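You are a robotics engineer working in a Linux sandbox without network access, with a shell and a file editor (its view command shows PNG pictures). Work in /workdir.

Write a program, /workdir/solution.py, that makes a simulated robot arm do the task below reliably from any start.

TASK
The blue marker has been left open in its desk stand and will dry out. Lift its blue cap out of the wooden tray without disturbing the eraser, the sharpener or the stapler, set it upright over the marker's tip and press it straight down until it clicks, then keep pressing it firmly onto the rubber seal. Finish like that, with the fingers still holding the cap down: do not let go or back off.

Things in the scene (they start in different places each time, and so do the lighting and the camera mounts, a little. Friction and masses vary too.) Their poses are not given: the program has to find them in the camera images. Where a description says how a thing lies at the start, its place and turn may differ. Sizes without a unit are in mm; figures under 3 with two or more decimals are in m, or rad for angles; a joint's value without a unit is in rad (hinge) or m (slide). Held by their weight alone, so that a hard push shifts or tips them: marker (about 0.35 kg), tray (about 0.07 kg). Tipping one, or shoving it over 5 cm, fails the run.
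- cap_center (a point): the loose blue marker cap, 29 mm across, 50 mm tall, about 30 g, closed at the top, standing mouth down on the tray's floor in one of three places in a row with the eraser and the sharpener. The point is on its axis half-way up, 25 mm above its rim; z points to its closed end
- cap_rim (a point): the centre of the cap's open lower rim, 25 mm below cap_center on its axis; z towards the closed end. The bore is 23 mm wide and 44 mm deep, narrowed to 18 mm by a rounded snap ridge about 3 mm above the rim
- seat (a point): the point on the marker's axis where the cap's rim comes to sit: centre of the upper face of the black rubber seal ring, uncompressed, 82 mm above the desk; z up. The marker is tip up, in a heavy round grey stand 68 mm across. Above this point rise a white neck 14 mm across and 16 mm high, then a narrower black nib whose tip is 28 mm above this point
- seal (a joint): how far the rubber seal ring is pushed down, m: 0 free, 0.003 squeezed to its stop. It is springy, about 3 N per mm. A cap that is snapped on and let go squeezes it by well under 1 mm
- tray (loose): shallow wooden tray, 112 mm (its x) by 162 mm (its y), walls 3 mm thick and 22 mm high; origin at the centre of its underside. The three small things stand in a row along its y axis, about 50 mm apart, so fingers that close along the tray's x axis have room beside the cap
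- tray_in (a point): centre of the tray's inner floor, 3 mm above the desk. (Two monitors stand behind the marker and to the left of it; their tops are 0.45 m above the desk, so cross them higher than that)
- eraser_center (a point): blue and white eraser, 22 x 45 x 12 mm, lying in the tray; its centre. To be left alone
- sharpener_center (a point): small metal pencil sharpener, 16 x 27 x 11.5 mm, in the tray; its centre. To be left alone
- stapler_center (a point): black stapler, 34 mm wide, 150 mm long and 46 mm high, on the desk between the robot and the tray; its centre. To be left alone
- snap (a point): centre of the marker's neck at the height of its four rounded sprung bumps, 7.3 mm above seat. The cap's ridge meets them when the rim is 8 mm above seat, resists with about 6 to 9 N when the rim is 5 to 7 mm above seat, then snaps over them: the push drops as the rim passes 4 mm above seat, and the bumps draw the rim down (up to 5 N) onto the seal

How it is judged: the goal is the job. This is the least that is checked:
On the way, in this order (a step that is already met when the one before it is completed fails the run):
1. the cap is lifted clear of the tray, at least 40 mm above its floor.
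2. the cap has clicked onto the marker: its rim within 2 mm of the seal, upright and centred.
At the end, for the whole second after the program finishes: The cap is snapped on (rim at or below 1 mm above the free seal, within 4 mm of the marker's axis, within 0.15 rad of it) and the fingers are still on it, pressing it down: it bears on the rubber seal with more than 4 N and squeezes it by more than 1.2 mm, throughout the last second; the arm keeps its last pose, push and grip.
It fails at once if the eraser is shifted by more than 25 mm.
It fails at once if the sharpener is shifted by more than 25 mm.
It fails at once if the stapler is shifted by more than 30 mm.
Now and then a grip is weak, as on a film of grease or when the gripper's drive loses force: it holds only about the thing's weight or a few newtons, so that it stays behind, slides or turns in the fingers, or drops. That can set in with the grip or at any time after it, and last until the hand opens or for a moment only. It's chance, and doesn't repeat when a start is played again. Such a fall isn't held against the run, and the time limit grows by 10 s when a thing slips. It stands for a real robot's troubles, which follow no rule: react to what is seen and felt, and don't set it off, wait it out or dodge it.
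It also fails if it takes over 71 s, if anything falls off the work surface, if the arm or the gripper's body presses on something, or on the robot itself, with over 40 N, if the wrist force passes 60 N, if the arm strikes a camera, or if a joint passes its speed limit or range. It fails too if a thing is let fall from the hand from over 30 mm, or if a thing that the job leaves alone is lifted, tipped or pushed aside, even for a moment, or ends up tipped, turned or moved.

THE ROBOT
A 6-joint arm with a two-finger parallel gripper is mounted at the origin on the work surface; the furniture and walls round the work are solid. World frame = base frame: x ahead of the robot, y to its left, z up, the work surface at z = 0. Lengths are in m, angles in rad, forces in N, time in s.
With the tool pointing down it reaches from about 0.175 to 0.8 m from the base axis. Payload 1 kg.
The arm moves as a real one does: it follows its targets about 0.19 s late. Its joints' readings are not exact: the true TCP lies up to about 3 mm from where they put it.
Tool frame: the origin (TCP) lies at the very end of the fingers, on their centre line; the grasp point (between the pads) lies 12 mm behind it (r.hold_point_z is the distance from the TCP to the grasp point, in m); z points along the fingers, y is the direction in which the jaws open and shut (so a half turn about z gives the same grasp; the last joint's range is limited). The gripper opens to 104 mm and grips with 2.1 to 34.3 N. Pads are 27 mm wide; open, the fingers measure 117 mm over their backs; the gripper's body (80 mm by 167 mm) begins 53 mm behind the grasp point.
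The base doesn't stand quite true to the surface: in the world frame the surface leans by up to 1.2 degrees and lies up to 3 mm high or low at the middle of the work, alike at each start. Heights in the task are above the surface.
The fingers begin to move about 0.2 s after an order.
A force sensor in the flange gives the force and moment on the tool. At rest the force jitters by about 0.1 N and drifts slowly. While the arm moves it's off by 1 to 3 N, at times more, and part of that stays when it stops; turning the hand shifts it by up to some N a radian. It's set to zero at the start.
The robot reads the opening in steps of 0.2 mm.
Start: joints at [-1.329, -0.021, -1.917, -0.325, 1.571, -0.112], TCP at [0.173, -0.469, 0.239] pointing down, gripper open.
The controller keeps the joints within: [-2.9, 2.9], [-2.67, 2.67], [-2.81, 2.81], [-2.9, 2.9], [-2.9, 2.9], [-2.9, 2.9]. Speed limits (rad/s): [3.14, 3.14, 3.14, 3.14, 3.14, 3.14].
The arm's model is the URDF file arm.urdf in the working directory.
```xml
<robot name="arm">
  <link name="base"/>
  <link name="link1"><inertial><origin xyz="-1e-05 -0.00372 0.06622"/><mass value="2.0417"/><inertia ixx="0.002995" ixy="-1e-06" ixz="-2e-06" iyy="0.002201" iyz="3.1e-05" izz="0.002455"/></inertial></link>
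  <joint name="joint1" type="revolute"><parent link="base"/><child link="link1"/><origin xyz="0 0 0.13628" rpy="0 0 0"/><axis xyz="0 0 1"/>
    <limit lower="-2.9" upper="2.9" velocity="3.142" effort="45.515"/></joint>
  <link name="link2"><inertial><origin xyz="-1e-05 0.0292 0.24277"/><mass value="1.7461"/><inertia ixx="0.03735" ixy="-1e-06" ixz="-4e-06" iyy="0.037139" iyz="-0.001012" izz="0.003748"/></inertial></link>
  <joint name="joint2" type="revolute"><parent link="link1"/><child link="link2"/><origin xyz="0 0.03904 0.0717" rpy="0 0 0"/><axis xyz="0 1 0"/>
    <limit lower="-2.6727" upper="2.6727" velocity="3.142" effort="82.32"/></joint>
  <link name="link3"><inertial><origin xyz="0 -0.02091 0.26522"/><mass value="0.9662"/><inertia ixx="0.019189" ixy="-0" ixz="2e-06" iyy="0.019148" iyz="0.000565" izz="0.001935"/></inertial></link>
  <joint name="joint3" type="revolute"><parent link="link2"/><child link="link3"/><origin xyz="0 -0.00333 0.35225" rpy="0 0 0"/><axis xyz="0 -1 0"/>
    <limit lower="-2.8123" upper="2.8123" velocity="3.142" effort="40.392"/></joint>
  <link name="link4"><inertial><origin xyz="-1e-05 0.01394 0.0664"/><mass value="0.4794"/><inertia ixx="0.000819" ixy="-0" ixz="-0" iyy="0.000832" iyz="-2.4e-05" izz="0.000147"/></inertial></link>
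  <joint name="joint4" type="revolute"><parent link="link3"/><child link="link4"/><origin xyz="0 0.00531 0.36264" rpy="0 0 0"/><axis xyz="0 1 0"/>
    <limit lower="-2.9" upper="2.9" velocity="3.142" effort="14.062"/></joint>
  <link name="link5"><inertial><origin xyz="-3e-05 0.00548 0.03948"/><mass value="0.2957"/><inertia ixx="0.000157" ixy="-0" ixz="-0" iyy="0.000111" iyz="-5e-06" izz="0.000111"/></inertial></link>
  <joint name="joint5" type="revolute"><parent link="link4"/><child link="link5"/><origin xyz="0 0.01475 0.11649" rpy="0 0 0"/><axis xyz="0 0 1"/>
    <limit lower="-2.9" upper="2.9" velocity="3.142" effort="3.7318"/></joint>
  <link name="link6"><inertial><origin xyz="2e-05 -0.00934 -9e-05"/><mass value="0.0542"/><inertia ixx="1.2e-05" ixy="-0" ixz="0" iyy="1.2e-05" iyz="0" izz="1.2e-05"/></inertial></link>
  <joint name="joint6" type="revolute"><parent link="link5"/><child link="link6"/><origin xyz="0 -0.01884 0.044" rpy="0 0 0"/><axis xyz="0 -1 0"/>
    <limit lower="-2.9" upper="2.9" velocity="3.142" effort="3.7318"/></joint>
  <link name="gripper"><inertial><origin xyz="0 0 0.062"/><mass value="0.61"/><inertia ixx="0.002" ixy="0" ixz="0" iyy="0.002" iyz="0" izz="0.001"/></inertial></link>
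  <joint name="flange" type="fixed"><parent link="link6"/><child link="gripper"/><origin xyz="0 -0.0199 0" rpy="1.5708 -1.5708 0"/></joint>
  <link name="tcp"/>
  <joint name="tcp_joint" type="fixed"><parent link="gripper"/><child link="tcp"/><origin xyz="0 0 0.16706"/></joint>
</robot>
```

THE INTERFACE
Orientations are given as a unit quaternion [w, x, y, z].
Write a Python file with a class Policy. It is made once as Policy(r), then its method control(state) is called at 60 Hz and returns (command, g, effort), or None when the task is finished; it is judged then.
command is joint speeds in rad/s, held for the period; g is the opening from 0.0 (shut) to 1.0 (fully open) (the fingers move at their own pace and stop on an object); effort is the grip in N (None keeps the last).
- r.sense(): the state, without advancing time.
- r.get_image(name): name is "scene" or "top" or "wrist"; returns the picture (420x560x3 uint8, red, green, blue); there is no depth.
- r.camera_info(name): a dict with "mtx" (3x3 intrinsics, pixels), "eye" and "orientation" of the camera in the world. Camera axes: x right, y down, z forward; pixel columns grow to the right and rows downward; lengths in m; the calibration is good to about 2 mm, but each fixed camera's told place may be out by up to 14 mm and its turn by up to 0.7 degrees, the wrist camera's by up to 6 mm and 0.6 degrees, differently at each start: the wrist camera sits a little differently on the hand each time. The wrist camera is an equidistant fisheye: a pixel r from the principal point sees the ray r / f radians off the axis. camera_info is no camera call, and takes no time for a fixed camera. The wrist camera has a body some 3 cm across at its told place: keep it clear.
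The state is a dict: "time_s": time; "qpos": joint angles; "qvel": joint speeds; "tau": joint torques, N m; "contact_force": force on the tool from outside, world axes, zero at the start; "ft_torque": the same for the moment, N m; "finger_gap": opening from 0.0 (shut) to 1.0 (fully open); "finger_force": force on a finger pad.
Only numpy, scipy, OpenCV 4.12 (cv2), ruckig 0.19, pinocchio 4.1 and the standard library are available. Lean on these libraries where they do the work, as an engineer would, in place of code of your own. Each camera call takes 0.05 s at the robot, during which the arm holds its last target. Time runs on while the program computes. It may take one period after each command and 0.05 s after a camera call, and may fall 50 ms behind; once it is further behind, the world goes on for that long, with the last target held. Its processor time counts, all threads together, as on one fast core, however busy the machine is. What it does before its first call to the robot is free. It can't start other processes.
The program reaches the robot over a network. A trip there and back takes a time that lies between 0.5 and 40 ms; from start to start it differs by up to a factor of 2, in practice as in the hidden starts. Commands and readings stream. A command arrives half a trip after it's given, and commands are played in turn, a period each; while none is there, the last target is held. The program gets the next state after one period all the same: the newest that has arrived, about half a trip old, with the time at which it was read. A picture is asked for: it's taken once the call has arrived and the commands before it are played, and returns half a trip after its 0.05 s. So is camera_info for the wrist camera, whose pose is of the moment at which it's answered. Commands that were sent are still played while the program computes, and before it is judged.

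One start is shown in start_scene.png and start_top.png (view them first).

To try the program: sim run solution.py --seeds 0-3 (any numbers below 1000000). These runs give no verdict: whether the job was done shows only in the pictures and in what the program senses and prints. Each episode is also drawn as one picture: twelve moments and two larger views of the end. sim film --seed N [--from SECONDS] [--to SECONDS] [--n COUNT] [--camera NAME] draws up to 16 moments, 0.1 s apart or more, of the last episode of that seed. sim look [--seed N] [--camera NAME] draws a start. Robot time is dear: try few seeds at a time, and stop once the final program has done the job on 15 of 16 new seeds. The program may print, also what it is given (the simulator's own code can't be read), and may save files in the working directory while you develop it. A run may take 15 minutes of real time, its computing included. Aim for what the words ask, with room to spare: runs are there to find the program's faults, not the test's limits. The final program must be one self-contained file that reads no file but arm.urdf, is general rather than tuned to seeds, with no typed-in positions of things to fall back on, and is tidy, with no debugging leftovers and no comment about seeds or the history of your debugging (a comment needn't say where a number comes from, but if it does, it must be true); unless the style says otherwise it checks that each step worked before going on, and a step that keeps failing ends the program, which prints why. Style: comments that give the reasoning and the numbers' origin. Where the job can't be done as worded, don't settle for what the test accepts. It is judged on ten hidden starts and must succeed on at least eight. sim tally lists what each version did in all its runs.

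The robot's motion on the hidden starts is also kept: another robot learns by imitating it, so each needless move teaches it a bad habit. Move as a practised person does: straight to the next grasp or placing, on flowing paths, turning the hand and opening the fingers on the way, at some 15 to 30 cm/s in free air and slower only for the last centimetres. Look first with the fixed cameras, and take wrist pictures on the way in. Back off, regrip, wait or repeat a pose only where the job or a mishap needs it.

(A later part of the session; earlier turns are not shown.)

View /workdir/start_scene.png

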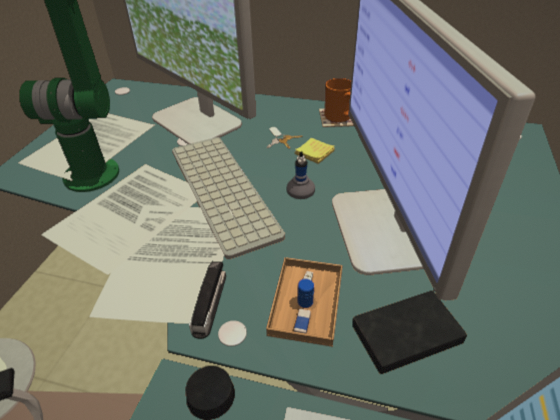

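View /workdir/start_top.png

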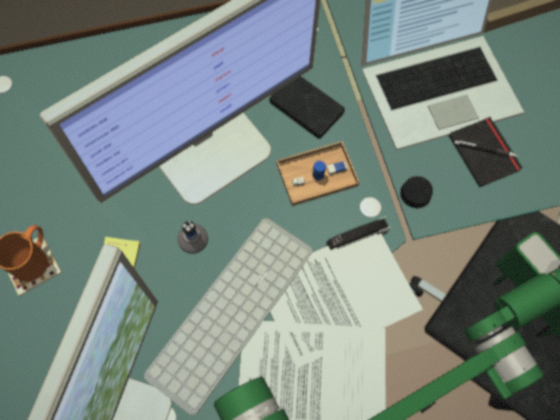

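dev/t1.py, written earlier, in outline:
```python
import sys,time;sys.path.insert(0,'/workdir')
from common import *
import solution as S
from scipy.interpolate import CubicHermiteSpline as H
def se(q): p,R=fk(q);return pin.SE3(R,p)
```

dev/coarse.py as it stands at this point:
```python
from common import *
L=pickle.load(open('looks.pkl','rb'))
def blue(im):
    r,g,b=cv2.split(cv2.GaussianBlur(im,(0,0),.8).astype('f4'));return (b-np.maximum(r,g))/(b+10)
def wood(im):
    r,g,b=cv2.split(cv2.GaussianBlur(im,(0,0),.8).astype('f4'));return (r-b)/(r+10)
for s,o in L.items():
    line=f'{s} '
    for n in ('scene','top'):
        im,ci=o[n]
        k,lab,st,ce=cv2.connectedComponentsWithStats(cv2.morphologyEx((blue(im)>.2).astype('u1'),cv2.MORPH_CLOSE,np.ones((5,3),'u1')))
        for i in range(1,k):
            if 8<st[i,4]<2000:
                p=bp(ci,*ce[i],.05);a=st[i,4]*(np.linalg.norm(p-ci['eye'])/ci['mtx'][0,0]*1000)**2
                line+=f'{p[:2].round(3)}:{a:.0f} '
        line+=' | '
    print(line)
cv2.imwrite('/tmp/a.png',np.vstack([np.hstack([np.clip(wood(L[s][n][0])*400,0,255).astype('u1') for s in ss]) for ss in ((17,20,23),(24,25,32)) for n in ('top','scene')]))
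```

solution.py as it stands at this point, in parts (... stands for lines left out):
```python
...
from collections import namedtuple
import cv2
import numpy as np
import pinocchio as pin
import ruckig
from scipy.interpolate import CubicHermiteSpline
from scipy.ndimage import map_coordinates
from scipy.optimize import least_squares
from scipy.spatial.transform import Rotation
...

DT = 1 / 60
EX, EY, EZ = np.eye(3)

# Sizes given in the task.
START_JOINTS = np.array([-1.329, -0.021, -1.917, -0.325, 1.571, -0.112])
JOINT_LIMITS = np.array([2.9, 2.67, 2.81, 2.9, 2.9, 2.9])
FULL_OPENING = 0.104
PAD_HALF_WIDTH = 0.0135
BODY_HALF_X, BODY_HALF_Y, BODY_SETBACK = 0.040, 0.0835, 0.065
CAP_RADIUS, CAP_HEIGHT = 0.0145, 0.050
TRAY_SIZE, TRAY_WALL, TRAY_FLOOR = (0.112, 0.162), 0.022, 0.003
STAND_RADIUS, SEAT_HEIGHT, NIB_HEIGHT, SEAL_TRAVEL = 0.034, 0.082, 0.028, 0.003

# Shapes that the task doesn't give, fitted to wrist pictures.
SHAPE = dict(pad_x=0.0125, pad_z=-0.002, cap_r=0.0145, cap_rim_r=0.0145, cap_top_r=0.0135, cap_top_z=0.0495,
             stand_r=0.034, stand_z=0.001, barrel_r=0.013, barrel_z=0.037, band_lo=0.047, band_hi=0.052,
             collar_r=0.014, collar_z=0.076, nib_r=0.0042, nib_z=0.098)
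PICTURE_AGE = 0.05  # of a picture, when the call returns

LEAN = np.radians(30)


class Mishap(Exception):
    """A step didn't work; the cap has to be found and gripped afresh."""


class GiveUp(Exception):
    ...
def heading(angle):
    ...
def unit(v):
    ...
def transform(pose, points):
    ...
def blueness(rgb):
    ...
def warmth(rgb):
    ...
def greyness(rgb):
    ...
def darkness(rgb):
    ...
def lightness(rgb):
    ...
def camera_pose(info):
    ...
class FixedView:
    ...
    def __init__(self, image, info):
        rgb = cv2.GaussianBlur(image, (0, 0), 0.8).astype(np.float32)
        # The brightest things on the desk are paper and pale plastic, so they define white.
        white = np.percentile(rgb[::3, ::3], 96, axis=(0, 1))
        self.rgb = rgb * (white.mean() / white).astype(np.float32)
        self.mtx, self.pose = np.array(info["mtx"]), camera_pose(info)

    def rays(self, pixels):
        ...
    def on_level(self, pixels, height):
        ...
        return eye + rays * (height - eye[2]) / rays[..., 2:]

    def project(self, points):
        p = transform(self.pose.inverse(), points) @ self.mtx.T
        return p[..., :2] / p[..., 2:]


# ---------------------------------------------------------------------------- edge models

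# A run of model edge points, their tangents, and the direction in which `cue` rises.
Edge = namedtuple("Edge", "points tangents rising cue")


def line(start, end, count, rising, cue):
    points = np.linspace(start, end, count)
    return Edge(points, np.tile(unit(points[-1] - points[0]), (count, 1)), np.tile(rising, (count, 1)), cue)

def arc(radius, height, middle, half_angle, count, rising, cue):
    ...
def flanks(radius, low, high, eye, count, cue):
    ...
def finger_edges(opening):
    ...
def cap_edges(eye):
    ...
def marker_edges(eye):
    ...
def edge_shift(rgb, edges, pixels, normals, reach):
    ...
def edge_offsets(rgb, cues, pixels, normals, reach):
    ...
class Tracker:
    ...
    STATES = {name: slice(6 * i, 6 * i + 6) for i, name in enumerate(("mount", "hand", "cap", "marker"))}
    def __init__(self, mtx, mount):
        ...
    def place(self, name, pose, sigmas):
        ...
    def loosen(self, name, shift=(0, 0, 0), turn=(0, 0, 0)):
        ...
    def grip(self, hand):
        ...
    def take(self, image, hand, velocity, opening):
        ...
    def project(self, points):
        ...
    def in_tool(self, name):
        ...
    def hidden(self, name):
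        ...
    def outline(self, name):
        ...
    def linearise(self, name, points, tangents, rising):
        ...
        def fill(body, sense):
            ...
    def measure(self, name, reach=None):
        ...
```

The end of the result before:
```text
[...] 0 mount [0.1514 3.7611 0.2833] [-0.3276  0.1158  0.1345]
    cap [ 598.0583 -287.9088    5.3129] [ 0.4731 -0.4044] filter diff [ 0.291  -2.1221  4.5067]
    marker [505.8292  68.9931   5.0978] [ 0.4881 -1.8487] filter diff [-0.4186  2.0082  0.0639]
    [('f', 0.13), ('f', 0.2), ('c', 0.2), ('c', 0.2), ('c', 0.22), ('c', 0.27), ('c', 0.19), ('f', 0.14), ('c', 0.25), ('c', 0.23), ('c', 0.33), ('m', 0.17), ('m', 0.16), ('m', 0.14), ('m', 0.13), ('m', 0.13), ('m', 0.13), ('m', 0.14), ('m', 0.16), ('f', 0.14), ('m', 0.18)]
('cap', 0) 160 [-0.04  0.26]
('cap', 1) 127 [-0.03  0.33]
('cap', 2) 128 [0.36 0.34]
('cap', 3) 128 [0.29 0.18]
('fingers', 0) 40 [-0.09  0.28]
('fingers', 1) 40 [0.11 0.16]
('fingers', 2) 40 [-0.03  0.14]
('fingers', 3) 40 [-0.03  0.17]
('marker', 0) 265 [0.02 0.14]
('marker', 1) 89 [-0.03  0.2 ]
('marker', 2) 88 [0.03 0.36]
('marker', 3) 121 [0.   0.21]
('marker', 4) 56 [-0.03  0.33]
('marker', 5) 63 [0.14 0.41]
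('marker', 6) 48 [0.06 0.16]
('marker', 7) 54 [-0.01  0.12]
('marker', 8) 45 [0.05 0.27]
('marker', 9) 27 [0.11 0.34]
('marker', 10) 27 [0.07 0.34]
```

```bash
cd /workdir; python - <<'E'
s=open('solution.py').read()
import re
s=re.sub(r"SHAPE = dict\(.*?\)\n","""SHAPE = dict(pad_x=0.0135, pad_z=-0.002, cap_r=0.0143, cap_rim_r=0.0142, cap_top_r=0.013, cap_top_z=0.049,
             stand_r=0.034, stand_z=0.001, barrel_r=0.0128, barrel_z=0.036, band_hi=0.0513,
             collar_r=0.014, collar_z=0.0772, nib_r=0.004, nib_z=0.099)
""",s,1,re.S)
s=s.replace("""LEAN = np.radians(30)
""","""MONITOR_HEIGHT = 0.45

# At this lean the gripper's body ends about over the cap's axis: 40 cos 30 - 65 sin 30 = 2 mm.
LEAN = np.radians(30)
GRIP_DEPTH = 0.022  # TCP under the cap's top; the fingers' low corners then clear the tray's wall
GRIP_FORCE = 30.0
APPROACH_OPENING = 0.052  # 11 mm to spare on each side of the cap
PRESS_FORCE = 13.0  # over the 9 N that the snap takes, and that squeeze the seal to its stop
FREE_SPEED = 0.25
""")
s=s.replace('''

# ---------------------------------------------------------------------------- edge models
''','''

def outlines(mask):
    return cv2.findContours(mask.astype(np.uint8), cv2.RETR_EXTERNAL, cv2.CHAIN_APPROX_SIMPLE)[0]


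def find_tray(view):
    """The wood-coloured patch of the tray's size: its outline, and the bearing of its long side."""
    best, least = None, 0.06
    for outline in outlines(warmth(view.rgb) > 0.3):
        hull = cv2.convexHull(outline)
        if cv2.contourArea(hull) < 500:
            continue
        corners = view.on_level(hull[:, 0], TRAY_WALL / 2)[:, :2].astype(np.float32)
        _, size, angle = cv2.minAreaRect(corners)
        misfit = np.abs(np.sort(size) - TRAY_SIZE).sum()
        if misfit < least:
            best, least = (hull, np.radians(angle + 90 * (size[1] > size[0]))), misfit
    return best


def find_monitor(view, screen):
    """A point of the monitor's face and its level normal, from the top edge of its screen.

    Cast onto the level of that edge, the edge stays where it is and all the rest of the
    screen falls short of it, so it's the side of the hull that looks biggest from the camera.
    """
    cast = view.on_level(screen[:, 0], MONITOR_HEIGHT - 0.015)  # less the frame round the screen
    hull = cv2.approxPolyDP(cv2.convexHull(cast[:, :2].astype(np.float32)), 0.005, True)[:, 0]
    here = np.c_[hull - view.pose.translation[:2], np.zeros(len(hull))]
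    there = np.roll(here, -1, 0)
    i = np.argmax(np.abs(np.cross(here, there)[:, 2]))
    normal = unit(np.cross(there[i] - here[i], EZ))
    return np.r_[hull[i], 0], normal * -np.sign(normal @ here[i])


Layout = namedtuple("Layout", "cap tray_bearing marker monitor")


def survey(view):
    """Rough places of the cap's rim and the marker's foot, and the lie of the tray and the monitor."""
    tray, blue = find_tray(view), blueness(view.rgb)
    patches = outlines(blue > 0.12)
    if tray is None or not patches:
        return None
    screen = max(patches, key=cv2.contourArea)
    in_tray, on_screen = np.zeros((2, *blue.shape), np.uint8)
    cv2.fillConvexPoly(in_tray, tray[0], 1)
    cv2.fillConvexPoly(on_screen, cv2.convexHull(screen), 1)
    blue[cv2.dilate(on_screen, np.ones((5, 5))) > 0] = 0
    # Averaged over about its own size, the cap outweighs the eraser's smaller sleeve...
    _, cap_level, _, cap = cv2.minMaxLoc(cv2.GaussianBlur(blue, (0, 0), 6), in_tray)
    # ...and the barrel is the only such patch of blue away from the tray.
    blue[cv2.dilate(in_tray, np.ones((15, 15))) > 0] = 0
    cv2.circle(blue, cap, 22, 0, -1)
    _, barrel_level, _, barrel = cv2.minMaxLoc(cv2.GaussianBlur(blue, (0, 0), 4))
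    if min(cap_level, barrel_level) < 0.08:
        return None
    cap = view.on_level(cap, TRAY_FLOOR + CAP_HEIGHT / 2) - CAP_HEIGHT / 2 * EZ
    marker = view.on_level(barrel, SHAPE["band_hi"]) * [1, 1, 0]
    return Layout(cap, tray[1], marker, find_monitor(view, screen))


# ---------------------------------------------------------------------------- edge models
''')
s+='''

# ---------------------------------------------------------------------------- motion

def hand_rotation(yaw, lean, roll=0.0):
    """Fingers down, the wrist leaning by `lean` towards the bearing `yaw`, where the camera is too."""
    return pin.rpy.rpyToMatrix(roll, lean, yaw) @ np.diag([1.0, -1, -1])


def wrap(angle):
    return (angle + np.pi) % (2 * np.pi) - np.pi


class Arm:
    """Jerk-limited motion of the TCP in x, y, z, yaw, lean and roll, turned into joint speeds.

    A new goal may be given at any time; the path then bends towards it without stopping.
    """

    def __init__(self):
        self.model = pin.buildModelFromUrdf("arm.urdf")
        self.data, self.tcp = self.model.createData(), self.model.getFrameId("tcp")
        # Speeds add up on the controller's target, which starts at the stated joints. The
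        # first readings are some mrad off that.
        self.target = START_JOINTS.copy()
        start = self.pose(self.target)
        self.planner, self.plan, self.sample = ruckig.Ruckig(6, DT), ruckig.InputParameter(6), ruckig.OutputParameter(6)
        angles = pin.rpy.matrixToRpy(start.rotation @ hand_rotation(0, 0))[::-1]
        self.plan.current_position = np.r_[start.translation, angles]
        self.plan.max_acceleration = [0.9] * 3 + [4.0] * 3
        self.plan.max_jerk = [8.0] * 3 + [30.0] * 3
        self.move(self.plan.current_position)

    def pose(self, joints):
        pin.framesForwardKinematics(self.model, self.data, joints)
        return self.data.oMf[self.tcp].copy()

    def solve(self, place, joints, rounds=2):
        """Newton's inverse kinematics from nearby joints."""
        rotation = hand_rotation(*place[3:])
        for _ in range(rounds):
            pose = self.pose(joints)
            jacobian = pin.computeFrameJacobian(self.model, self.data, joints, self.tcp, pin.LOCAL_WORLD_ALIGNED)
            error = np.r_[place[:3] - pose.translation, pin.log3(rotation @ pose.rotation.T)]
            joints = joints + np.linalg.solve(jacobian, error)
        return joints

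    @property
    def place(self):
        """Where the arm is told to be now; it gets there 0.19 s later."""
        return np.array(self.plan.current_position)

    def to_go(self):
        return np.array(self.plan.target_position[:3]) - self.place[:3]

    def move(self, goal, speed=FREE_SPEED, sink=None):
        """Go straight to `goal`; or, given `sink`, line up at once and change height at that speed."""
        self.plan.target_position = goal
        self.plan.max_velocity = [speed, speed, sink or speed] + [1.2] * 3
        self.plan.synchronization = ruckig.Synchronization.No if sink else ruckig.Synchronization.Phase
        self.arrived = False

    def step(self):
        self.arrived = self.planner.update(self.plan, self.sample) == ruckig.Result.Finished
        self.sample.pass_to_input(self.plan)
        joints = self.solve(self.place, self.target)
        if np.any(np.abs(joints) > JOINT_LIMITS):
            raise GiveUp("the path leaves a joint's range")
        speeds = np.clip((joints - self.target) / DT, -2.5, 2.5)  # the limit is 3.14
        self.target = self.target + speeds * DT
        return speeds


def placing_yaw(marker, monitor):
    """The bearing towards which the hand leans at the marker.

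    To the robot's right keeps it off the monitor on the left. From there it swings round
    as far as it must for the gripper's body to stay 35 mm off the monitor behind, at most
    until it lies flat along that one.
    """
    point, normal = monitor
    corners = np.array([[x, y, z] for x in (-BODY_HALF_X, BODY_HALF_X) for y in (-BODY_HALF_Y, BODY_HALF_Y)
                        for z in (-BODY_SETBACK, -0.167)])  # back to the flange
    right = np.arctan2(marker[1], marker[0]) - np.radians(80)
    for yaw in np.linspace(right, right + wrap(np.arctan2(normal[1], normal[0]) - right), 30):
        if np.min((marker + corners @ hand_rotation(yaw, LEAN).T - point) @ normal) > 0.035:
            break
    return yaw


# ---------------------------------------------------------------------------- the job

class Policy:
    """The job is a generator that yields once a period, having set the arm's goal and the jaws'."""

    def __init__(self, r):
        self.arm, self.r = Arm(), r
        self.state, self.opening = r.sense(), FULL_OPENING
        self.job = self.run()

    def control(self, state):
        self.state = state
        try:
            next(self.job)
            return self.arm.step(), self.opening / FULL_OPENING, GRIP_FORCE
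        except GiveUp as reason:
            print("Giving up:", reason)
        except StopIteration:
            pass
        return None

    # Sensing

    @property
    def hand(self):
        return self.arm.pose(self.state["qpos"])

    @property
    def gap(self):
        return self.state["finger_gap"] * FULL_OPENING

    def picture(self):
        """Give the tracker a wrist picture, with the hand's pose at the moment it was taken."""
        before = self.r.sense()
        image = self.r.get_image("wrist")
        self.state = after = self.r.sense()
        joints = CubicHermiteSpline(*([before[key], after[key]] for key in ("time_s", "qpos", "qvel")))
        moment = after["time_s"] - PICTURE_AGE
        hand, soon = (self.arm.pose(joints(t)) for t in (moment, moment + 0.01))
        self.tracker.take(image, hand, (soon.translation - hand.translation) / 0.01, self.gap)

    def fixed_view(self, name):
        return FixedView(self.r.get_image(name), self.r.camera_info(name))

    def until(self, done):
        while not done():
            if self.tracker.held and self.gap < 2 * CAP_RADIUS - 0.004:
                raise Mishap("the cap has left the fingers")
            yield

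    def within(self, distance):
        yield from self.until(lambda: np.linalg.norm(self.arm.to_go()) < distance)

    # Steps

    def run(self):
        self.look_round()
        yield from self.pick()
        yield from self.carry()
        yield from self.press()

    def look_round(self):
        for _ in range(3):
            self.layout = survey(self.fixed_view("scene"))
            if self.layout:
                break
        else:
            raise GiveUp("can't find the tray, the cap and the marker")
        info = self.r.camera_info("wrist")
        self.tracker = Tracker(np.array(info["mtx"]), self.hand.inverse() * camera_pose(info))
        for name in ("cap", "marker"):
            # The fixed camera's errors across the desk; the desk's in height and lean.
            guess = pin.SE3(np.eye(3), getattr(self.layout, name))
            self.tracker.place(name, guess, [0.015, 0.015, 0.005, 0.012, 0.012, 0.01])
        self.picture()
        self.tracker.measure("fingers")

    def grasp(self, yaw, back=0.0):
        """The hand's place for gripping the cap, drawn `back` along the fingers."""
        cap = self.tracker.poses["cap"]
        fingers = hand_rotation(yaw, LEAN)[:, 2]
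        # The grasp point, between the pads, goes on the cap's axis.
        centre = cap.act(EZ * (CAP_HEIGHT - GRIP_DEPTH - self.r.hold_point_z * fingers[2]))
        return np.r_[centre + (self.r.hold_point_z - back) * fingers, yaw, LEAN, 0]

    def pick(self):
        # The jaws close across the row, and the hand leans along it, to the robot's right.
        cap, row = self.layout.cap, self.layout.tray_bearing
        yaw = wrap(row + np.pi * (np.cross(cap, heading(row))[2] > 0))
        self.arm.move(self.grasp(yaw, 0.09))
        yield from self.within(0.06)
        self.picture()
        self.tracker.measure("fingers")
        self.tracker.measure("cap")
        self.opening = APPROACH_OPENING
        self.arm.move(self.grasp(yaw, 0.05), 0.2)
        yield from self.within(0.012)
        self.picture()
        self.tracker.measure("cap")
        self.arm.move(self.grasp(yaw), 0.1, sink=0.1)
        yield from self.within(0.012)
        self.picture()
        self.tracker.measure("cap")
        self.arm.move(self.grasp(yaw), 0.06, sink=0.06)
        yield from self.close()

    def close(self):
        yield from self.until(lambda: self.arm.arrived)
        # The fingers answer 0.2 s late, by when the arm has caught up with its target.
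        self.opening = 0.0
        deadline = self.state["time_s"] + 1.5
        yield from self.until(lambda: self.state["finger_force"] > 0.6 * GRIP_FORCE or self.state["time_s"] > deadline)
        if abs(self.gap - 2 * CAP_RADIUS) > 0.003:
            raise Mishap("the fingers didn't close on the cap")
        self.tracker.grip(self.hand)

    @property
    def seat(self):
        return self.tracker.poses["marker"].act(SEAT_HEIGHT * EZ)

    def over_seat(self, height, short=0.0):
        """The hand's place that holds the cap upright, its rim `height` over the seat."""
        cap = self.tracker.poses["cap"]
        lean = np.arctan2(-cap.rotation[0, 2], -cap.rotation[2, 2])
        rim = self.seat + height * EZ + short * heading(self.yaw)
        return np.r_[rim - hand_rotation(self.yaw, lean) @ cap.translation, self.yaw, lean, 0]

    def rim_height(self):
        return self.hand.act(self.tracker.poses["cap"].translation)[2] - self.seat[2]

    def sight(self):
        self.picture()
        return self.tracker.measure("cap") & self.tracker.measure("marker")

    def carry(self):
        self.yaw = placing_yaw(self.layout.marker, self.layout.monitor)
        start = self.arm.place
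        self.arm.move(start + np.r_[0.1 * EZ, 0, 0, 0], sink=0.2)
        yield from self.until(lambda: self.arm.place[2] > start[2] + 0.025)
        self.arm.move(self.over_seat(NIB_HEIGHT + 0.04, short=0.06), sink=0.2)
        yield from self.within(0.03)
        self.sight()
        self.arm.move(self.over_seat(NIB_HEIGHT + 0.035), 0.15)
        yield from self.within(0.006)
        self.sight()
        self.arm.move(self.over_seat(NIB_HEIGHT - 0.01), 0.1, sink=0.06)
        yield from self.within(0.018)
        self.sight()

    def press(self):
        self.arm.move(self.over_seat(-0.002), 0.05, sink=0.025)
        forces = []
        while self.rim_height() > NIB_HEIGHT - 0.01:
            forces.append(self.state["contact_force"][2])
            yield
        zero = np.mean(forces)
        yield from self.until(lambda: self.arm.arrived)
        goal, push = self.arm.place, 0
        for _ in range(150):
            push += 0.3 * (self.state["contact_force"][2] - zero - push)
            goal[2] -= 3e-4 * (PRESS_FORCE - push) * DT
            self.arm.move(goal, 0.05, sink=0.025)
            yield
        self.sight()
'''
open('solution.py','w').write(s)
E
cat > dev/wrap.py <<'E'


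# ---- dev logging
import pickle, time
_Base = Policy
_measure = Tracker.measure
LOG = dict(log=[], pics=[], fixed=[], meas=[])
def _m(self, name, *a, **k):
    t0=time.process_time();ok = _measure(self, name, *a, **k)
    b = 'mount' if name == 'fingers' else name
    LOG['meas'].append(dict(pic=len(LOG['pics'])-1, name=name, ok=ok, held=self.held, poses={k: v.homogeneous.copy() for k, v in self.poses.items()}, cov=self.cov.copy(), opening=self.opening, fit=getattr(self,'fit',-1), cpu=time.process_time()-t0))
    return ok
Tracker.measure = _m
class _R:
    def __init__(s, r): s.r = r; s.hold_point_z = r.hold_point_z
    def sense(s): return s.r.sense()
    def camera_info(s, n):
        ci = s.r.camera_info(n); LOG['ci_' + n] = ci; return ci
    def get_image(s, n):
        b = s.r.sense(); im = s.r.get_image(n)
        LOG['pics' if n == 'wrist' else 'fixed'].append(dict(n=n, im=im, before=b, after=s.r.sense())); return im
class Policy(_Base):
    def __init__(s, r): super().__init__(_R(r))
    def control(s, st):
        try: out = super().control(st)
        except Exception:
            import traceback; traceback.print_exc(); out = None
        if out is None:
            f='/workdir/dev/d/r_%d.pkl' % (time.time() * 1000 % 1e9); LOG['layout']=tuple(s.layout); pickle.dump(LOG, open(f, 'wb')); print('log', f)
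        else: LOG['log'].append((st, s.arm.place, s.opening, s.rim_height() if s.tracker.held else np.nan))
        return out
E
cat > dev/go.sh <<'E'
cd /workdir; cat solution.py dev/wrap.py $2 > dev/run.py; sim run dev/run.py --seeds $1
E
cd dev; cat > t2.py <<'E'
from t1 import *
L=pickle.load(open('looks.pkl','rb'));A=S.Arm()
for s,o in L.items():
    t0=time.time();v=S.FixedView(*o['scene']);l=S.survey(v);dt=time.time()-t0
    if l is None: print(s,None);continue
    y=S.placing_yaw(l.marker,l.monitor);q=A.target;p0=A.place;p1=np.r_[l.marker+[0,0,.11],y,S.LEAN,0]
    for a in np.linspace(0,1,30): q=A.solve(p0+(p1-p0)*a,q)
    print(s,l.cap[:2],round(np.degrees(l.tray_bearing)),l.marker[:2],'d',round((l.marker-l.monitor[0])@l.monitor[1],3),round(np.degrees(np.arctan2(*l.monitor[1][1::-1]))),'yaw',round(np.degrees(y)),q.round(2),round(dt*1e3))
E
python t2.py
```

```text
<stdin>:3: DeprecationWarning: 'count' is passed as positional argument
Error:   File arm.urdf does not exist
         at line 58 in /project/urdfdom/urdf_parser/src/model.cpp
Traceback (most recent call last):
  File "/workdir/dev/t2.py", line 2, in <module>
    L=pickle.load(open('looks.pkl','rb'));A=S.Arm()
                                            ~~~~~^^
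  File "/workdir/solution.py", line 460, in __init__
    self.model = pin.buildModelFromUrdf("arm.urdf")
                 ~~~~~~~~~~~~~~~~~~~~~~^^^^^^^^^^^^
ValueError: The file arm.urdf does not contain a valid URDF model.
```

```bash
cd /workdir/dev; ln -s ../arm.urdf .; python t2.py
```

```text
10 [ 0.5837 -0.2655] 99 [0.7142 0.6013] d -0.275 -156 yaw -156 [ 0.67  1.32 -0.49 -0.75  1.44  3.36] 21
11 [ 0.5906 -0.1669] 83 [0.4967 0.0373] d 0.15 -158 yaw -76 [-0.23  0.23 -2.   -0.4   2.03  1.04] 12
12 [ 0.5745 -0.2775] 81 [0.6051 0.1601] d 0.027 -158 yaw -158 [ 0.13  0.53 -2.02 -1.49  1.7   2.92] 9
13 [ 0.5612 -0.254 ] 79 [0.4872 0.0517] d 0.177 -157 yaw -74 [-0.2   0.21 -2.02 -0.4   2.03  1.03] 9
14 [ 0.5869 -0.2359] 95 [0.7048 0.5816] d -0.25 -157 yaw -157 [ 0.66  1.22 -0.68 -0.84  1.44  3.37] 8
15 [ 0.6008 -0.2682] 87 [0.4944 0.1051] d 0.15 -158 yaw -68 [-0.09  0.25 -1.97 -0.4   2.03  1.04] 8
16 [ 0.5816 -0.2802] 99 [0.4181 0.1305] d 0.195 -158 yaw -63 [-0.04  0.08 -2.17 -0.4   2.02  0.99] 8
17 [ 0.5855 -0.2098] 93 [0.4733 0.0591] d 0.174 -157 yaw -73 [-0.19  0.18 -2.06 -0.4   2.03  1.02] 8
18 [ 0.5922 -0.2818] 92 [0.7026 0.5592] d -0.222 -158 yaw -158 [ 0.64  1.16 -0.81 -0.9   1.45  3.36] 8
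19 [ 0.5828 -0.1787] 92 [0.408  0.1425] d 0.209 -157 yaw -61 [-0.01  0.06 -2.19 -0.4   2.02  0.99] 8
20 [ 0.5626 -0.2323] 102 [0.4223 0.153 ] d 0.174 -157 yaw -60 [ 0.02  0.11 -2.14 -0.4   2.02  1.  ] 8
21 [ 0.5901 -0.1662] 82 [0.497  0.1167] d 0.137 -158 yaw -67 [-0.06  0.26 -1.96 -0.4   2.03  1.04] 8
22 [ 0.5696 -0.1542] 99 [0.5156 0.0983] d 0.13 -157 yaw -69 [-0.1   0.3  -1.91 -0.39  2.04  1.05] 8
23 [ 0.5916 -0.1626] 84 [0.699  0.5776] d -0.259 -157 yaw -157 [ 0.66  1.19 -0.74 -0.87  1.45  3.36] 8
24 [ 0.5629 -0.2851] 81 [0.4608 0.1388] d 0.161 -157 yaw -63 [-0.02  0.19 -2.05 -0.4   2.03  1.02] 8
25 [ 0.5919 -0.2817] 98 [ 0.5518 -0.1147] d 0.185 -156 yaw -92 [-0.47  0.39 -1.79 -0.37  2.04  1.07] 7
26 [ 0.5891 -0.2802] 95 [0.5058 0.0403] d 0.152 -158 yaw -75 [-0.22  0.25 -1.97 -0.4   2.03  1.04] 7
27 [ 0.6022 -0.1821] 83 [0.4628 0.148 ] d 0.164 -158 yaw -62 [ 0.    0.2  -2.03 -0.4   2.03  1.03] 7
28 [ 0.6109 -0.3015] 101 [0.4703 0.0721] d 0.175 -159 yaw -71 [-0.16  0.17 -2.06 -0.4   2.03  1.02] 7
29 [ 0.5717 -0.2859] 88 [0.5552 0.1413] d 0.074 -159 yaw -133 [ 0.02  0.41 -2.16 -1.37  1.94  2.42] 7
30 [ 0.5864 -0.2731] 82 [0.4731 0.1187] d 0.107 -160 yaw -105 [-0.08  0.16 -2.3  -1.    2.09  1.77] 8
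31 [ 0.5927 -0.2751] 83 [0.5195 0.0351] d 0.15 -159 yaw -76 [-0.22  0.29 -1.93 -0.39  2.03  1.05] 7
32 [ 0.5955 -0.2151] 94 [0.4136 0.1445] d 0.207 -157 yaw -61 [-0.    0.08 -2.17 -0.4   2.02  0.99] 7
33 [ 0.591 -0.245] 92 [0.4711 0.1247] d 0.169 -157 yaw -65 [-0.05  0.2  -2.03 -0.4   2.03  1.03] 7
34 [ 0.5842 -0.2144] 99 [0.4144 0.1293] d 0.203 -157 yaw -63 [-0.04  0.07 -2.18 -0.4   2.02  0.99] 7
35 [ 0.5636 -0.1846] 100 [0.5017 0.056 ] d 0.153 -157 yaw -74 [-0.19  0.25 -1.98 -0.4   2.03  1.04] 7
36 [ 0.5923 -0.1629] 99 [0.4664 0.1282] d 0.151 -157 yaw -65 [-0.04  0.2  -2.04 -0.4   2.03  1.03] 7
37 [ 0.542  -0.2663] 81 [0.6077 0.1646] d 0.007 -158 yaw -158 [ 0.13  0.54 -2.01 -1.48  1.7   2.92] 7
38 [ 0.5816 -0.2832] 91 [0.4212 0.1249] d 0.208 -158 yaw -63 [-0.05  0.08 -2.17 -0.4   2.02  1.  ] 7
39 [ 0.5805 -0.221 ] 84 [0.5213 0.0847] d 0.125 -158 yaw -71 [-0.12  0.3  -1.9  -0.39  2.04  1.05] 7
```

```bash
cd /workdir; python - <<'E'
s=open('solution.py').read()
s=s.replace("""        white = np.percentile(rgb[::3, ::3], 96, axis=(0, 1))
""","""        sample = rgb[::3, ::3].reshape(-1, 3)
        white = np.median(sample[sample[:, 1] >= np.percentile(sample[:, 1], 95)], 0)
""")
s=s.replace("""    until it lies flat along that one.
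""","""    until it lies flat along that one or, at 85 degrees, joint 6 nears the end of its range.
""")
s=s.replace("""    for yaw in np.linspace(right, right + wrap(np.arctan2(normal[1], normal[0]) - right), 30):""","""    swing = np.clip(wrap(np.arctan2(normal[1], normal[0]) - right), -np.radians(85), 0)
    for yaw in np.linspace(right, right + swing, 30):""")
open('solution.py','w').write(s)
E
cd dev; python t2.py; python -c "
from t1 import *
L=pickle.load(open('looks.pkl','rb'))
I=[np.clip(S.blueness(S.FixedView(*L[s]['scene']).rgb)*600,0,255).astype('u1') for s in (10,14,22,23,30,31,37,39,24)]
cv2.imwrite('/tmp/a.png',np.vstack([np.hstack(I[i:i+3]) for i in (0,3,6)]));print(L[30]['scene'][1]['eye'],L[31]['scene'][1]['eye'])"
```

View /tmp/a.png

```text
10 [ 0.5843 -0.2674] 99 [0.5064 0.1106] d 0.136 -156 yaw -68 [-0.07  0.28 -1.93 -0.39  2.03  1.05] 13
11 [ 0.5912 -0.1692] 82 [0.4977 0.0338] d 0.172 -158 yaw -76 [-0.23  0.23 -2.   -0.4   2.03  1.04] 9
12 [ 0.5745 -0.2775] 81 [0.6051 0.1601] d 0.027 -158 yaw -150 [ 0.1   0.53 -2.01 -1.46  1.78  2.77] 8
13 [ 0.5626 -0.2581] 79 [0.4872 0.0517] d 0.179 -157 yaw -74 [-0.2   0.21 -2.02 -0.4   2.03  1.03] 8
14 [ 0.5892 -0.2375] 95 [-0.2396  1.3261] d 0.351 -157 yaw 20 [  52.41  -91.86 -150.35  -46.1   -45.79   28.91] 7
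15 [ 0.6008 -0.2682] 87 [0.4944 0.1051] d 0.151 -159 yaw -68 [-0.09  0.25 -1.97 -0.4   2.03  1.04] 9
16 [ 0.5816 -0.2802] 99 [0.4181 0.1305] d 0.195 -158 yaw -63 [-0.04  0.08 -2.17 -0.4   2.02  0.99] 7
17 [ 0.5866 -0.2144] 93 [0.4733 0.0591] d 0.178 -158 yaw -73 [-0.19  0.18 -2.06 -0.4   2.03  1.02] 7
18 [ 0.5928 -0.2838] 92 [0.4504 0.083 ] d 0.197 -158 yaw -70 [-0.14  0.13 -2.12 -0.4   2.03  1.01] 9
19 [ 0.5835 -0.1811] 92 [0.408  0.1425] d 0.213 -157 yaw -61 [-0.01  0.06 -2.19 -0.4   2.02  0.99] 8
20 [ 0.5626 -0.2323] 102 [0.4223 0.153 ] d 0.172 -157 yaw -60 [ 0.02  0.11 -2.14 -0.4   2.02  1.  ] 8
21 [ 0.5907 -0.1687] 82 [0.497  0.1167] d 0.137 -158 yaw -67 [-0.06  0.26 -1.96 -0.4   2.03  1.04] 7
22 [ 0.5696 -0.1542] 99 [0.5165 0.0945] d 0.13 -157 yaw -70 [-0.1   0.3  -1.91 -0.39  2.04  1.05] 7
23 [ 0.5936 -0.1699] 85 [0.4707 0.0756] d 0.173 -157 yaw -71 [-0.15  0.18 -2.06 -0.4   2.03  1.02] 7
24 [ 0.5635 -0.2871] 81 [0.4608 0.1388] d 0.161 -157 yaw -63 [-0.02  0.19 -2.05 -0.4   2.03  1.02] 7
25 [ 0.5925 -0.2836] 97 [ 0.5525 -0.1175] d 0.188 -156 yaw -92 [-0.48  0.39 -1.78 -0.36  2.04  1.07] 7
26 [ 0.5896 -0.2821] 95 [0.5058 0.0403] d 0.152 -158 yaw -75 [-0.22  0.25 -1.97 -0.4   2.03  1.04] 8
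27 [ 0.6022 -0.1821] 83 [0.4641 0.1439] d 0.164 -158 yaw -63 [-0.01  0.2  -2.03 -0.4   2.03  1.03] 7
28 [ 0.6109 -0.3015] 101 [0.4703 0.0721] d 0.175 -158 yaw -71 [-0.16  0.17 -2.06 -0.4   2.03  1.02] 8
29 [ 0.5723 -0.2879] 87 [0.5561 0.1372] d 0.077 -159 yaw -131 [ 0.01  0.4  -2.15 -1.34  1.96  2.36] 8
30 [ 0.587  -0.2751] 82 [0.4731 0.1187] d 0.152 -158 yaw -66 [-0.06  0.21 -2.03 -0.4   2.03  1.03] 8
31 [ 0.5932 -0.2771] 83 [0.5195 0.0351] d 0.151 -159 yaw -76 [-0.22  0.29 -1.93 -0.39  2.03  1.05] 8
32 [ 0.5955 -0.2151] 94 [0.4136 0.1445] d 0.207 -157 yaw -61 [-0.    0.08 -2.17 -0.4   2.02  0.99] 8
33 [ 0.591 -0.245] 93 [0.4711 0.1247] d 0.169 -157 yaw -65 [-0.05  0.2  -2.03 -0.4   2.03  1.03] 7
34 [ 0.5849 -0.2167] 100 [-0.2114  1.2642] d 0.347 -157 yaw 19 [ 22.43  36.94 -31.54 -50.68  35.78 -75.24] 8
35 [ 0.5649 -0.1892] 100 [0.5027 0.0525] d 0.155 -157 yaw -74 [-0.19  0.25 -1.97 -0.4   2.03  1.04] 10
36 [ 0.5929 -0.1654] 99 [0.4664 0.1282] d 0.15 -157 yaw -65 [-0.04  0.2  -2.04 -0.4   2.03  1.03] 8
37 [ 0.5427 -0.2684] 81 [0.6077 0.1646] d 0.008 -158 yaw -150 [ 0.11  0.53 -2.   -1.45  1.77  2.78] 8
38 [ 0.5816 -0.2832] 91 [0.4212 0.1249] d 0.21 -159 yaw -63 [-0.05  0.08 -2.17 -0.4   2.02  1.  ] 7
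39 [ 0.5811 -0.2232] 84 [-0.2202  1.3452] d 0.342 -158 yaw 19 [ 1.31  0.16 -1.99  0.48  2.36  0.39] 7
[ 0.7064 -0.7182  0.6464] [ 0.6915 -0.7403  0.6364]
```

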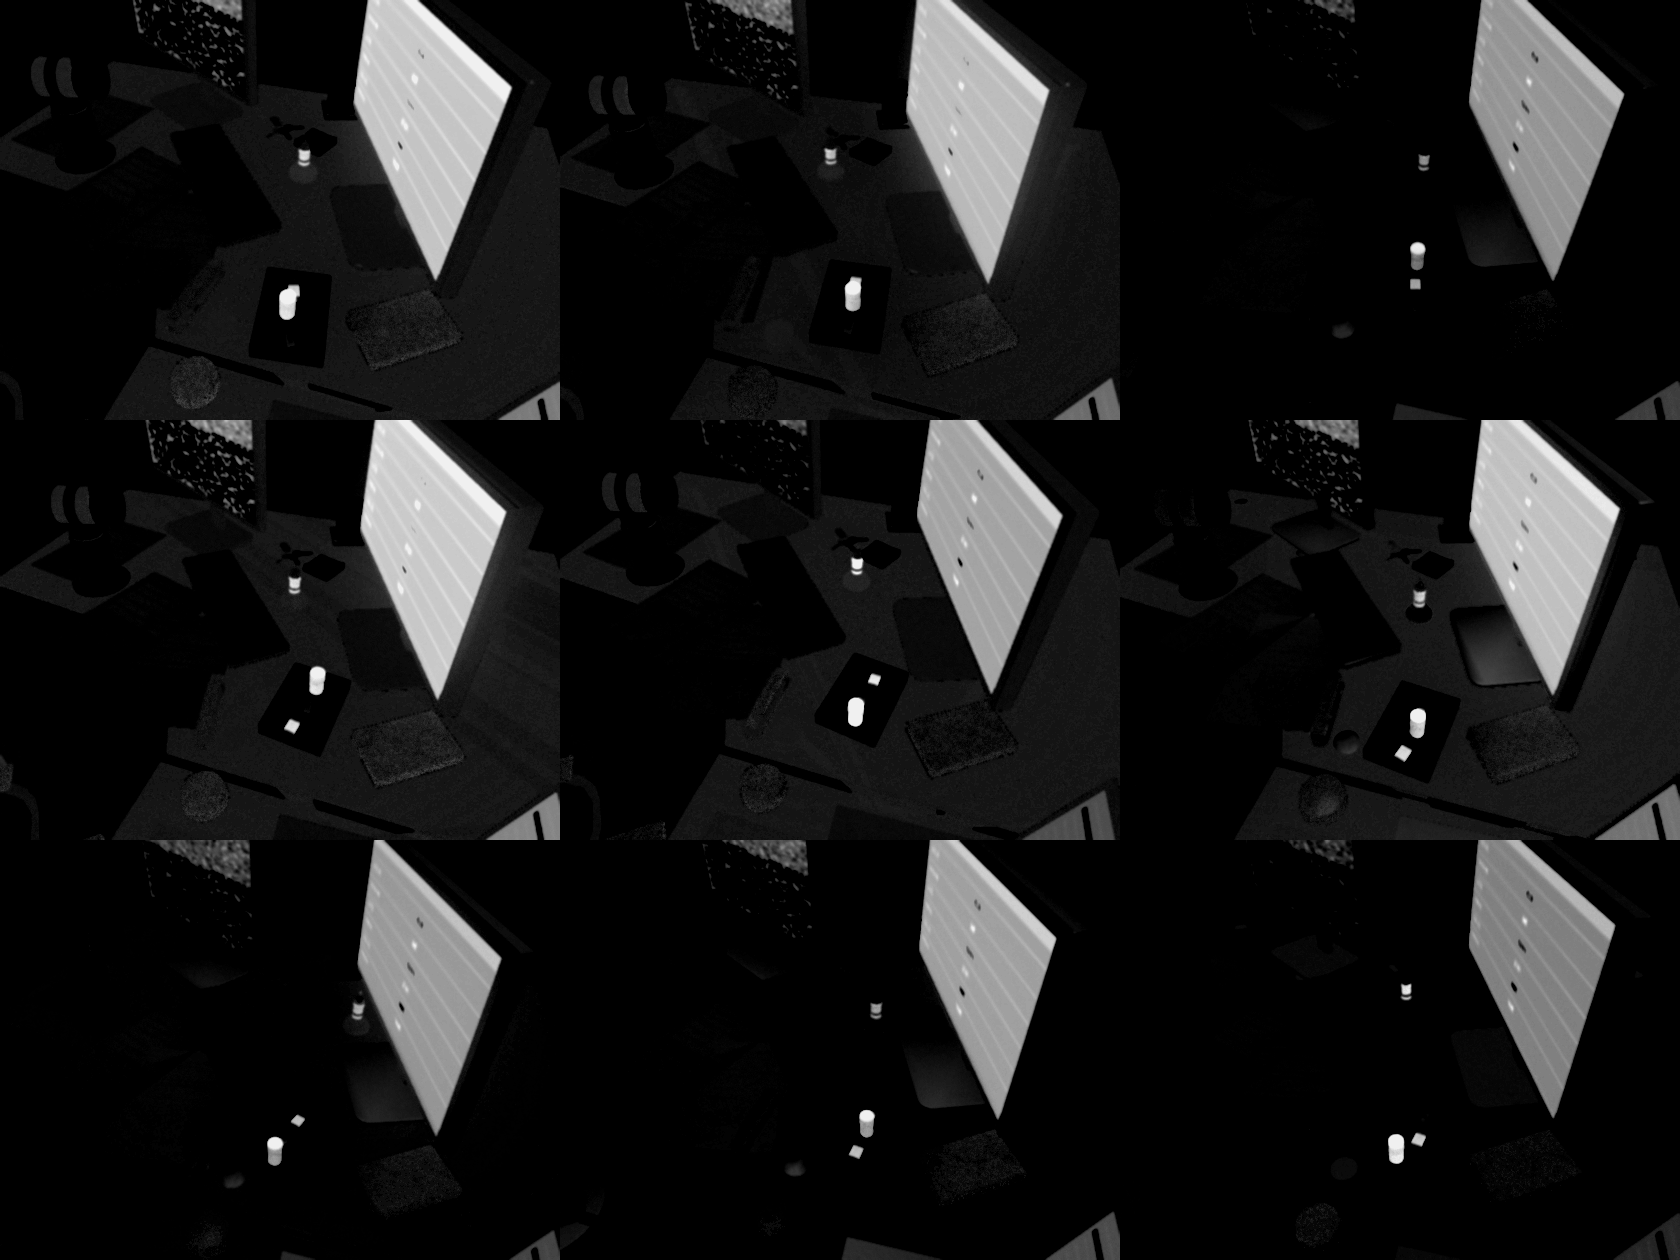

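```bash
cd /workdir; python - <<'E'
s=open('solution.py').read()
a=s.index("def survey(view)");b=s.index("# ---------------------------------------------------------------------------- edge models")
s=s[:a]+'''def survey(view):
    """Rough places of the cap's rim and the marker's foot, and the lie of the tray and the monitor."""
    tray, blue, bright = find_tray(view), blueness(view.rgb), view.rgb[..., 1] > 95
    patches = outlines((blue > 0.12) & bright)
    if tray is None or not patches:
        return None
    screen = cv2.convexHull(max(patches, key=cv2.contourArea))
    in_tray, on_screen = np.zeros((2, *blue.shape), np.uint8)
    cv2.fillConvexPoly(in_tray, tray[0], 1)
    cv2.fillConvexPoly(on_screen, screen, 1)
    blue = np.maximum(blue - 0.1, 0)  # what glare and a poor white balance can add
    # Averaged over about its own size, the cap outweighs the eraser's smaller sleeve.
    _, cap_level, _, cap = cv2.minMaxLoc(cv2.GaussianBlur(blue, (0, 0), 6), in_tray)
    # The barrel is the only patch of dark blue away from the tray and within the arm's reach.
    blue[bright | (cv2.dilate(in_tray | on_screen, np.ones((7, 7))) > 0)] = 0
    cv2.circle(blue, cap, 22, 0, -1)
    rows, columns = np.nonzero(blue)
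    far = np.linalg.norm(view.on_level(np.c_[columns, rows], SHAPE["band_hi"]), axis=1) > REACH
    blue[rows[far], columns[far]] = 0
    _, barrel_level, _, barrel = cv2.minMaxLoc(cv2.GaussianBlur(blue, (0, 0), 4))
    if min(cap_level, barrel_level) < 0.03:
        return None
    cap = view.on_level(cap, TRAY_FLOOR + CAP_HEIGHT / 2) - CAP_HEIGHT / 2 * EZ
    marker = view.on_level(barrel, SHAPE["band_hi"]) * [1, 1, 0]
    return Layout(cap, tray[1], marker, find_monitor(view, screen))


'''+s[b:]
s=s.replace("FULL_OPENING = 0.104\n","REACH = 0.8\nFULL_OPENING = 0.104\n")
open('solution.py','w').write(s)
E
cd dev; cat >> t2.py <<'E'
om=cv2.minMaxLoc
def mm(a,*m):
    r=om(a,*m);b=a.copy();cv2.circle(b,r[3],14,0,-1);print(round(r[1],3),round(om(b,*m)[1],3),end=' | ');return r
cv2.minMaxLoc=mm
for s,o in L.items(): print(s,end=' ');S.survey(S.FixedView(*o['scene']));print()
E
python t2.py; sh go.sh 1
```

```text
10 [ 0.5843 -0.2674] 99 [0.5064 0.1106] d 0.136 -156 yaw -68 [-0.07  0.28 -1.93 -0.39  2.03  1.05] 16
11 [ 0.5912 -0.1692] 82 [0.4977 0.0338] d 0.155 -158 yaw -76 [-0.23  0.23 -2.   -0.4   2.03  1.04] 14
12 [ 0.5745 -0.2775] 81 [0.6051 0.1601] d 0.009 -158 yaw -150 [ 0.1   0.53 -2.01 -1.46  1.78  2.77] 10
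13 [ 0.5626 -0.2581] 79 [0.4872 0.0517] d 0.176 -157 yaw -74 [-0.2   0.21 -2.02 -0.4   2.03  1.03] 9
14 [ 0.5892 -0.2375] 95 [0.4316 0.1294] d 0.199 -157 yaw -63 [-0.04  0.11 -2.14 -0.4   2.02  1.  ] 9
15 [ 0.6008 -0.2682] 87 [0.4944 0.1051] d 0.129 -158 yaw -68 [-0.09  0.25 -1.97 -0.4   2.03  1.04] 10
16 [ 0.5816 -0.2802] 99 [0.4167 0.1347] d 0.178 -157 yaw -62 [-0.03  0.08 -2.17 -0.4   2.02  0.99] 11
17 [ 0.5866 -0.2144] 93 [0.4733 0.0591] d 0.172 -157 yaw -73 [-0.19  0.18 -2.06 -0.4   2.03  1.02] 11
18 [ 0.5928 -0.2838] 92 [0.4504 0.083 ] d 0.195 -158 yaw -70 [-0.14  0.13 -2.12 -0.4   2.03  1.01] 9
19 [ 0.5842 -0.1835] 92 [0.408  0.1425] d 0.209 -157 yaw -61 [-0.01  0.06 -2.19 -0.4   2.02  0.99] 9
20 [ 0.562  -0.2301] 102 [0.4223 0.153 ] d 0.172 -157 yaw -60 [ 0.02  0.11 -2.14 -0.4   2.02  1.  ] 9
21 [ 0.5907 -0.1687] 82 [0.497  0.1167] d 0.134 -158 yaw -67 [-0.06  0.26 -1.96 -0.4   2.03  1.04] 9
22 [ 0.5689 -0.1517] 99 [0.5178 0.099 ] d 0.108 -157 yaw -98 [-0.12  0.26 -2.13 -0.83  2.09  1.61] 9
23 [ 0.5936 -0.1699] 85 [0.4707 0.0756] d 0.17 -157 yaw -71 [-0.15  0.18 -2.06 -0.4   2.03  1.02] 11
24 [ 0.5629 -0.2851] 81 [0.4597 0.143 ] d 0.141 -157 yaw -63 [-0.01  0.19 -2.05 -0.4   2.03  1.02] 9
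25 [ 0.593  -0.2856] 97 [ 0.5525 -0.1175] d 0.168 -157 yaw -92 [-0.48  0.39 -1.78 -0.36  2.04  1.07] 11
26 [ 0.5896 -0.2821] 95 [0.5058 0.0403] d 0.149 -157 yaw -75 [-0.22  0.25 -1.97 -0.4   2.03  1.04] 9
27 [ 0.6022 -0.1821] 83 [0.4628 0.148 ] d 0.16 -158 yaw -62 [ 0.    0.2  -2.03 -0.4   2.03  1.03] 9
28 [ 0.6109 -0.3015] 101 [0.4693 0.0758] d 0.157 -158 yaw -71 [-0.15  0.17 -2.07 -0.4   2.03  1.02] 10
29 [ 0.573  -0.2899] 87 [0.5561 0.1372] d 0.075 -159 yaw -134 [ 0.01  0.41 -2.16 -1.38  1.94  2.42] 9
30 [ 0.587  -0.2751] 82 [0.4731 0.1187] d 0.15 -158 yaw -66 [-0.06  0.21 -2.03 -0.4   2.03  1.03] 10
31 [ 0.5932 -0.2771] 83 [0.5195 0.0351] d 0.144 -159 yaw -76 [-0.22  0.29 -1.93 -0.39  2.03  1.05] 9
32 [ 0.5949 -0.2128] 94 [0.4122 0.1488] d 0.188 -155 yaw -60 [ 0.01  0.08 -2.17 -0.4   2.02  0.99] 9
33 [ 0.591 -0.245] 93 [0.4711 0.1247] d 0.146 -156 yaw -65 [-0.05  0.2  -2.03 -0.4   2.03  1.03] 9
34 [ 0.5849 -0.2167] 100 [0.4144 0.1293] d 0.202 -157 yaw -63 [-0.04  0.07 -2.18 -0.4   2.02  0.99] 10
35 [ 0.5649 -0.1892] 100 [0.5017 0.056 ] d 0.134 -157 yaw -74 [-0.19  0.25 -1.98 -0.4   2.03  1.04] 10
36 [ 0.5929 -0.1654] 99 [0.4664 0.1282] d 0.134 -157 yaw -65 [-0.04  0.2  -2.04 -0.4   2.03  1.03] 9
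37 [ 0.542  -0.2663] 81 [0.6077 0.1646] d 0.005 -158 yaw -150 [ 0.11  0.53 -2.   -1.45  1.77  2.78] 8
38 [ 0.5816 -0.2832] 91 [0.4198 0.129 ] d 0.191 -158 yaw -63 [-0.04  0.08 -2.17 -0.4   2.02  1.  ] 10
39 [ 0.5805 -0.221 ] 84 [0.5203 0.0886] d 0.11 -158 yaw -97 [-0.14  0.26 -2.1  -0.78  2.09  1.55] 9
10 0.231 0.17 | 0.158 0.016 | 
11 0.224 0.118 | 0.207 0.03 | 
12 0.225 0.127 | 0.18 0.018 | 
13 0.228 0.112 | 0.194 0.024 | 
14 0.206 0.136 | 0.126 0.014 | 
15 0.227 0.144 | 0.175 0.018 | 
16 0.222 0.12 | 0.159 0.015 | 
17 0.223 0.122 | 0.197 0.026 | 
18 0.221 0.15 | 0.14 0.012 | 
19 0.217 0.112 | 0.177 0.019 | 
20 0.124 0.078 | 0.085 0.005 | 
21 0.211 0.116 | 0.183 0.017 | 
22 0.139 0.053 | 0.065 0.006 | 
23 0.204 0.116 | 0.161 0.015 | 
24 0.216 0.133 | 0.146 0.015 | 
25 0.241 0.166 | 0.217 0.034 | 
26 0.239 0.157 | 0.192 0.024 | 
27 0.223 0.125 | 0.191 0.021 | 
28 0.213 0.129 | 0.127 0.013 | 
29 0.232 0.15 | 0.183 0.019 | 
30 0.23 0.111 | 0.188 0.024 | 
31 0.201 0.119 | 0.138 0.015 | 
32 0.211 0.135 | 0.158 0.015 | 
33 0.216 0.139 | 0.143 0.013 | 
34 0.191 0.107 | 0.114 0.011 | 
35 0.223 0.131 | 0.202 0.038 | 
36 0.209 0.11 | 0.167 0.016 | 
37 0.17 0.086 | 0.101 0.011 | 
38 0.213 0.125 | 0.136 0.015 | 
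39 0.163 0.081 | 0.082 0.009 | 
seed 1: ran (11.83 s)
  peaks (forces smoothed over 0.04 s; joint_speed as a share of its limit): {'wrist_N': 8.3, 'joint_speed': 0.24}
  printed:
    log /workdir/dev/d/r_221717538.pkl
seed 1 drawn, picture: /workdir/pics/film_6_1.png
1 run
```

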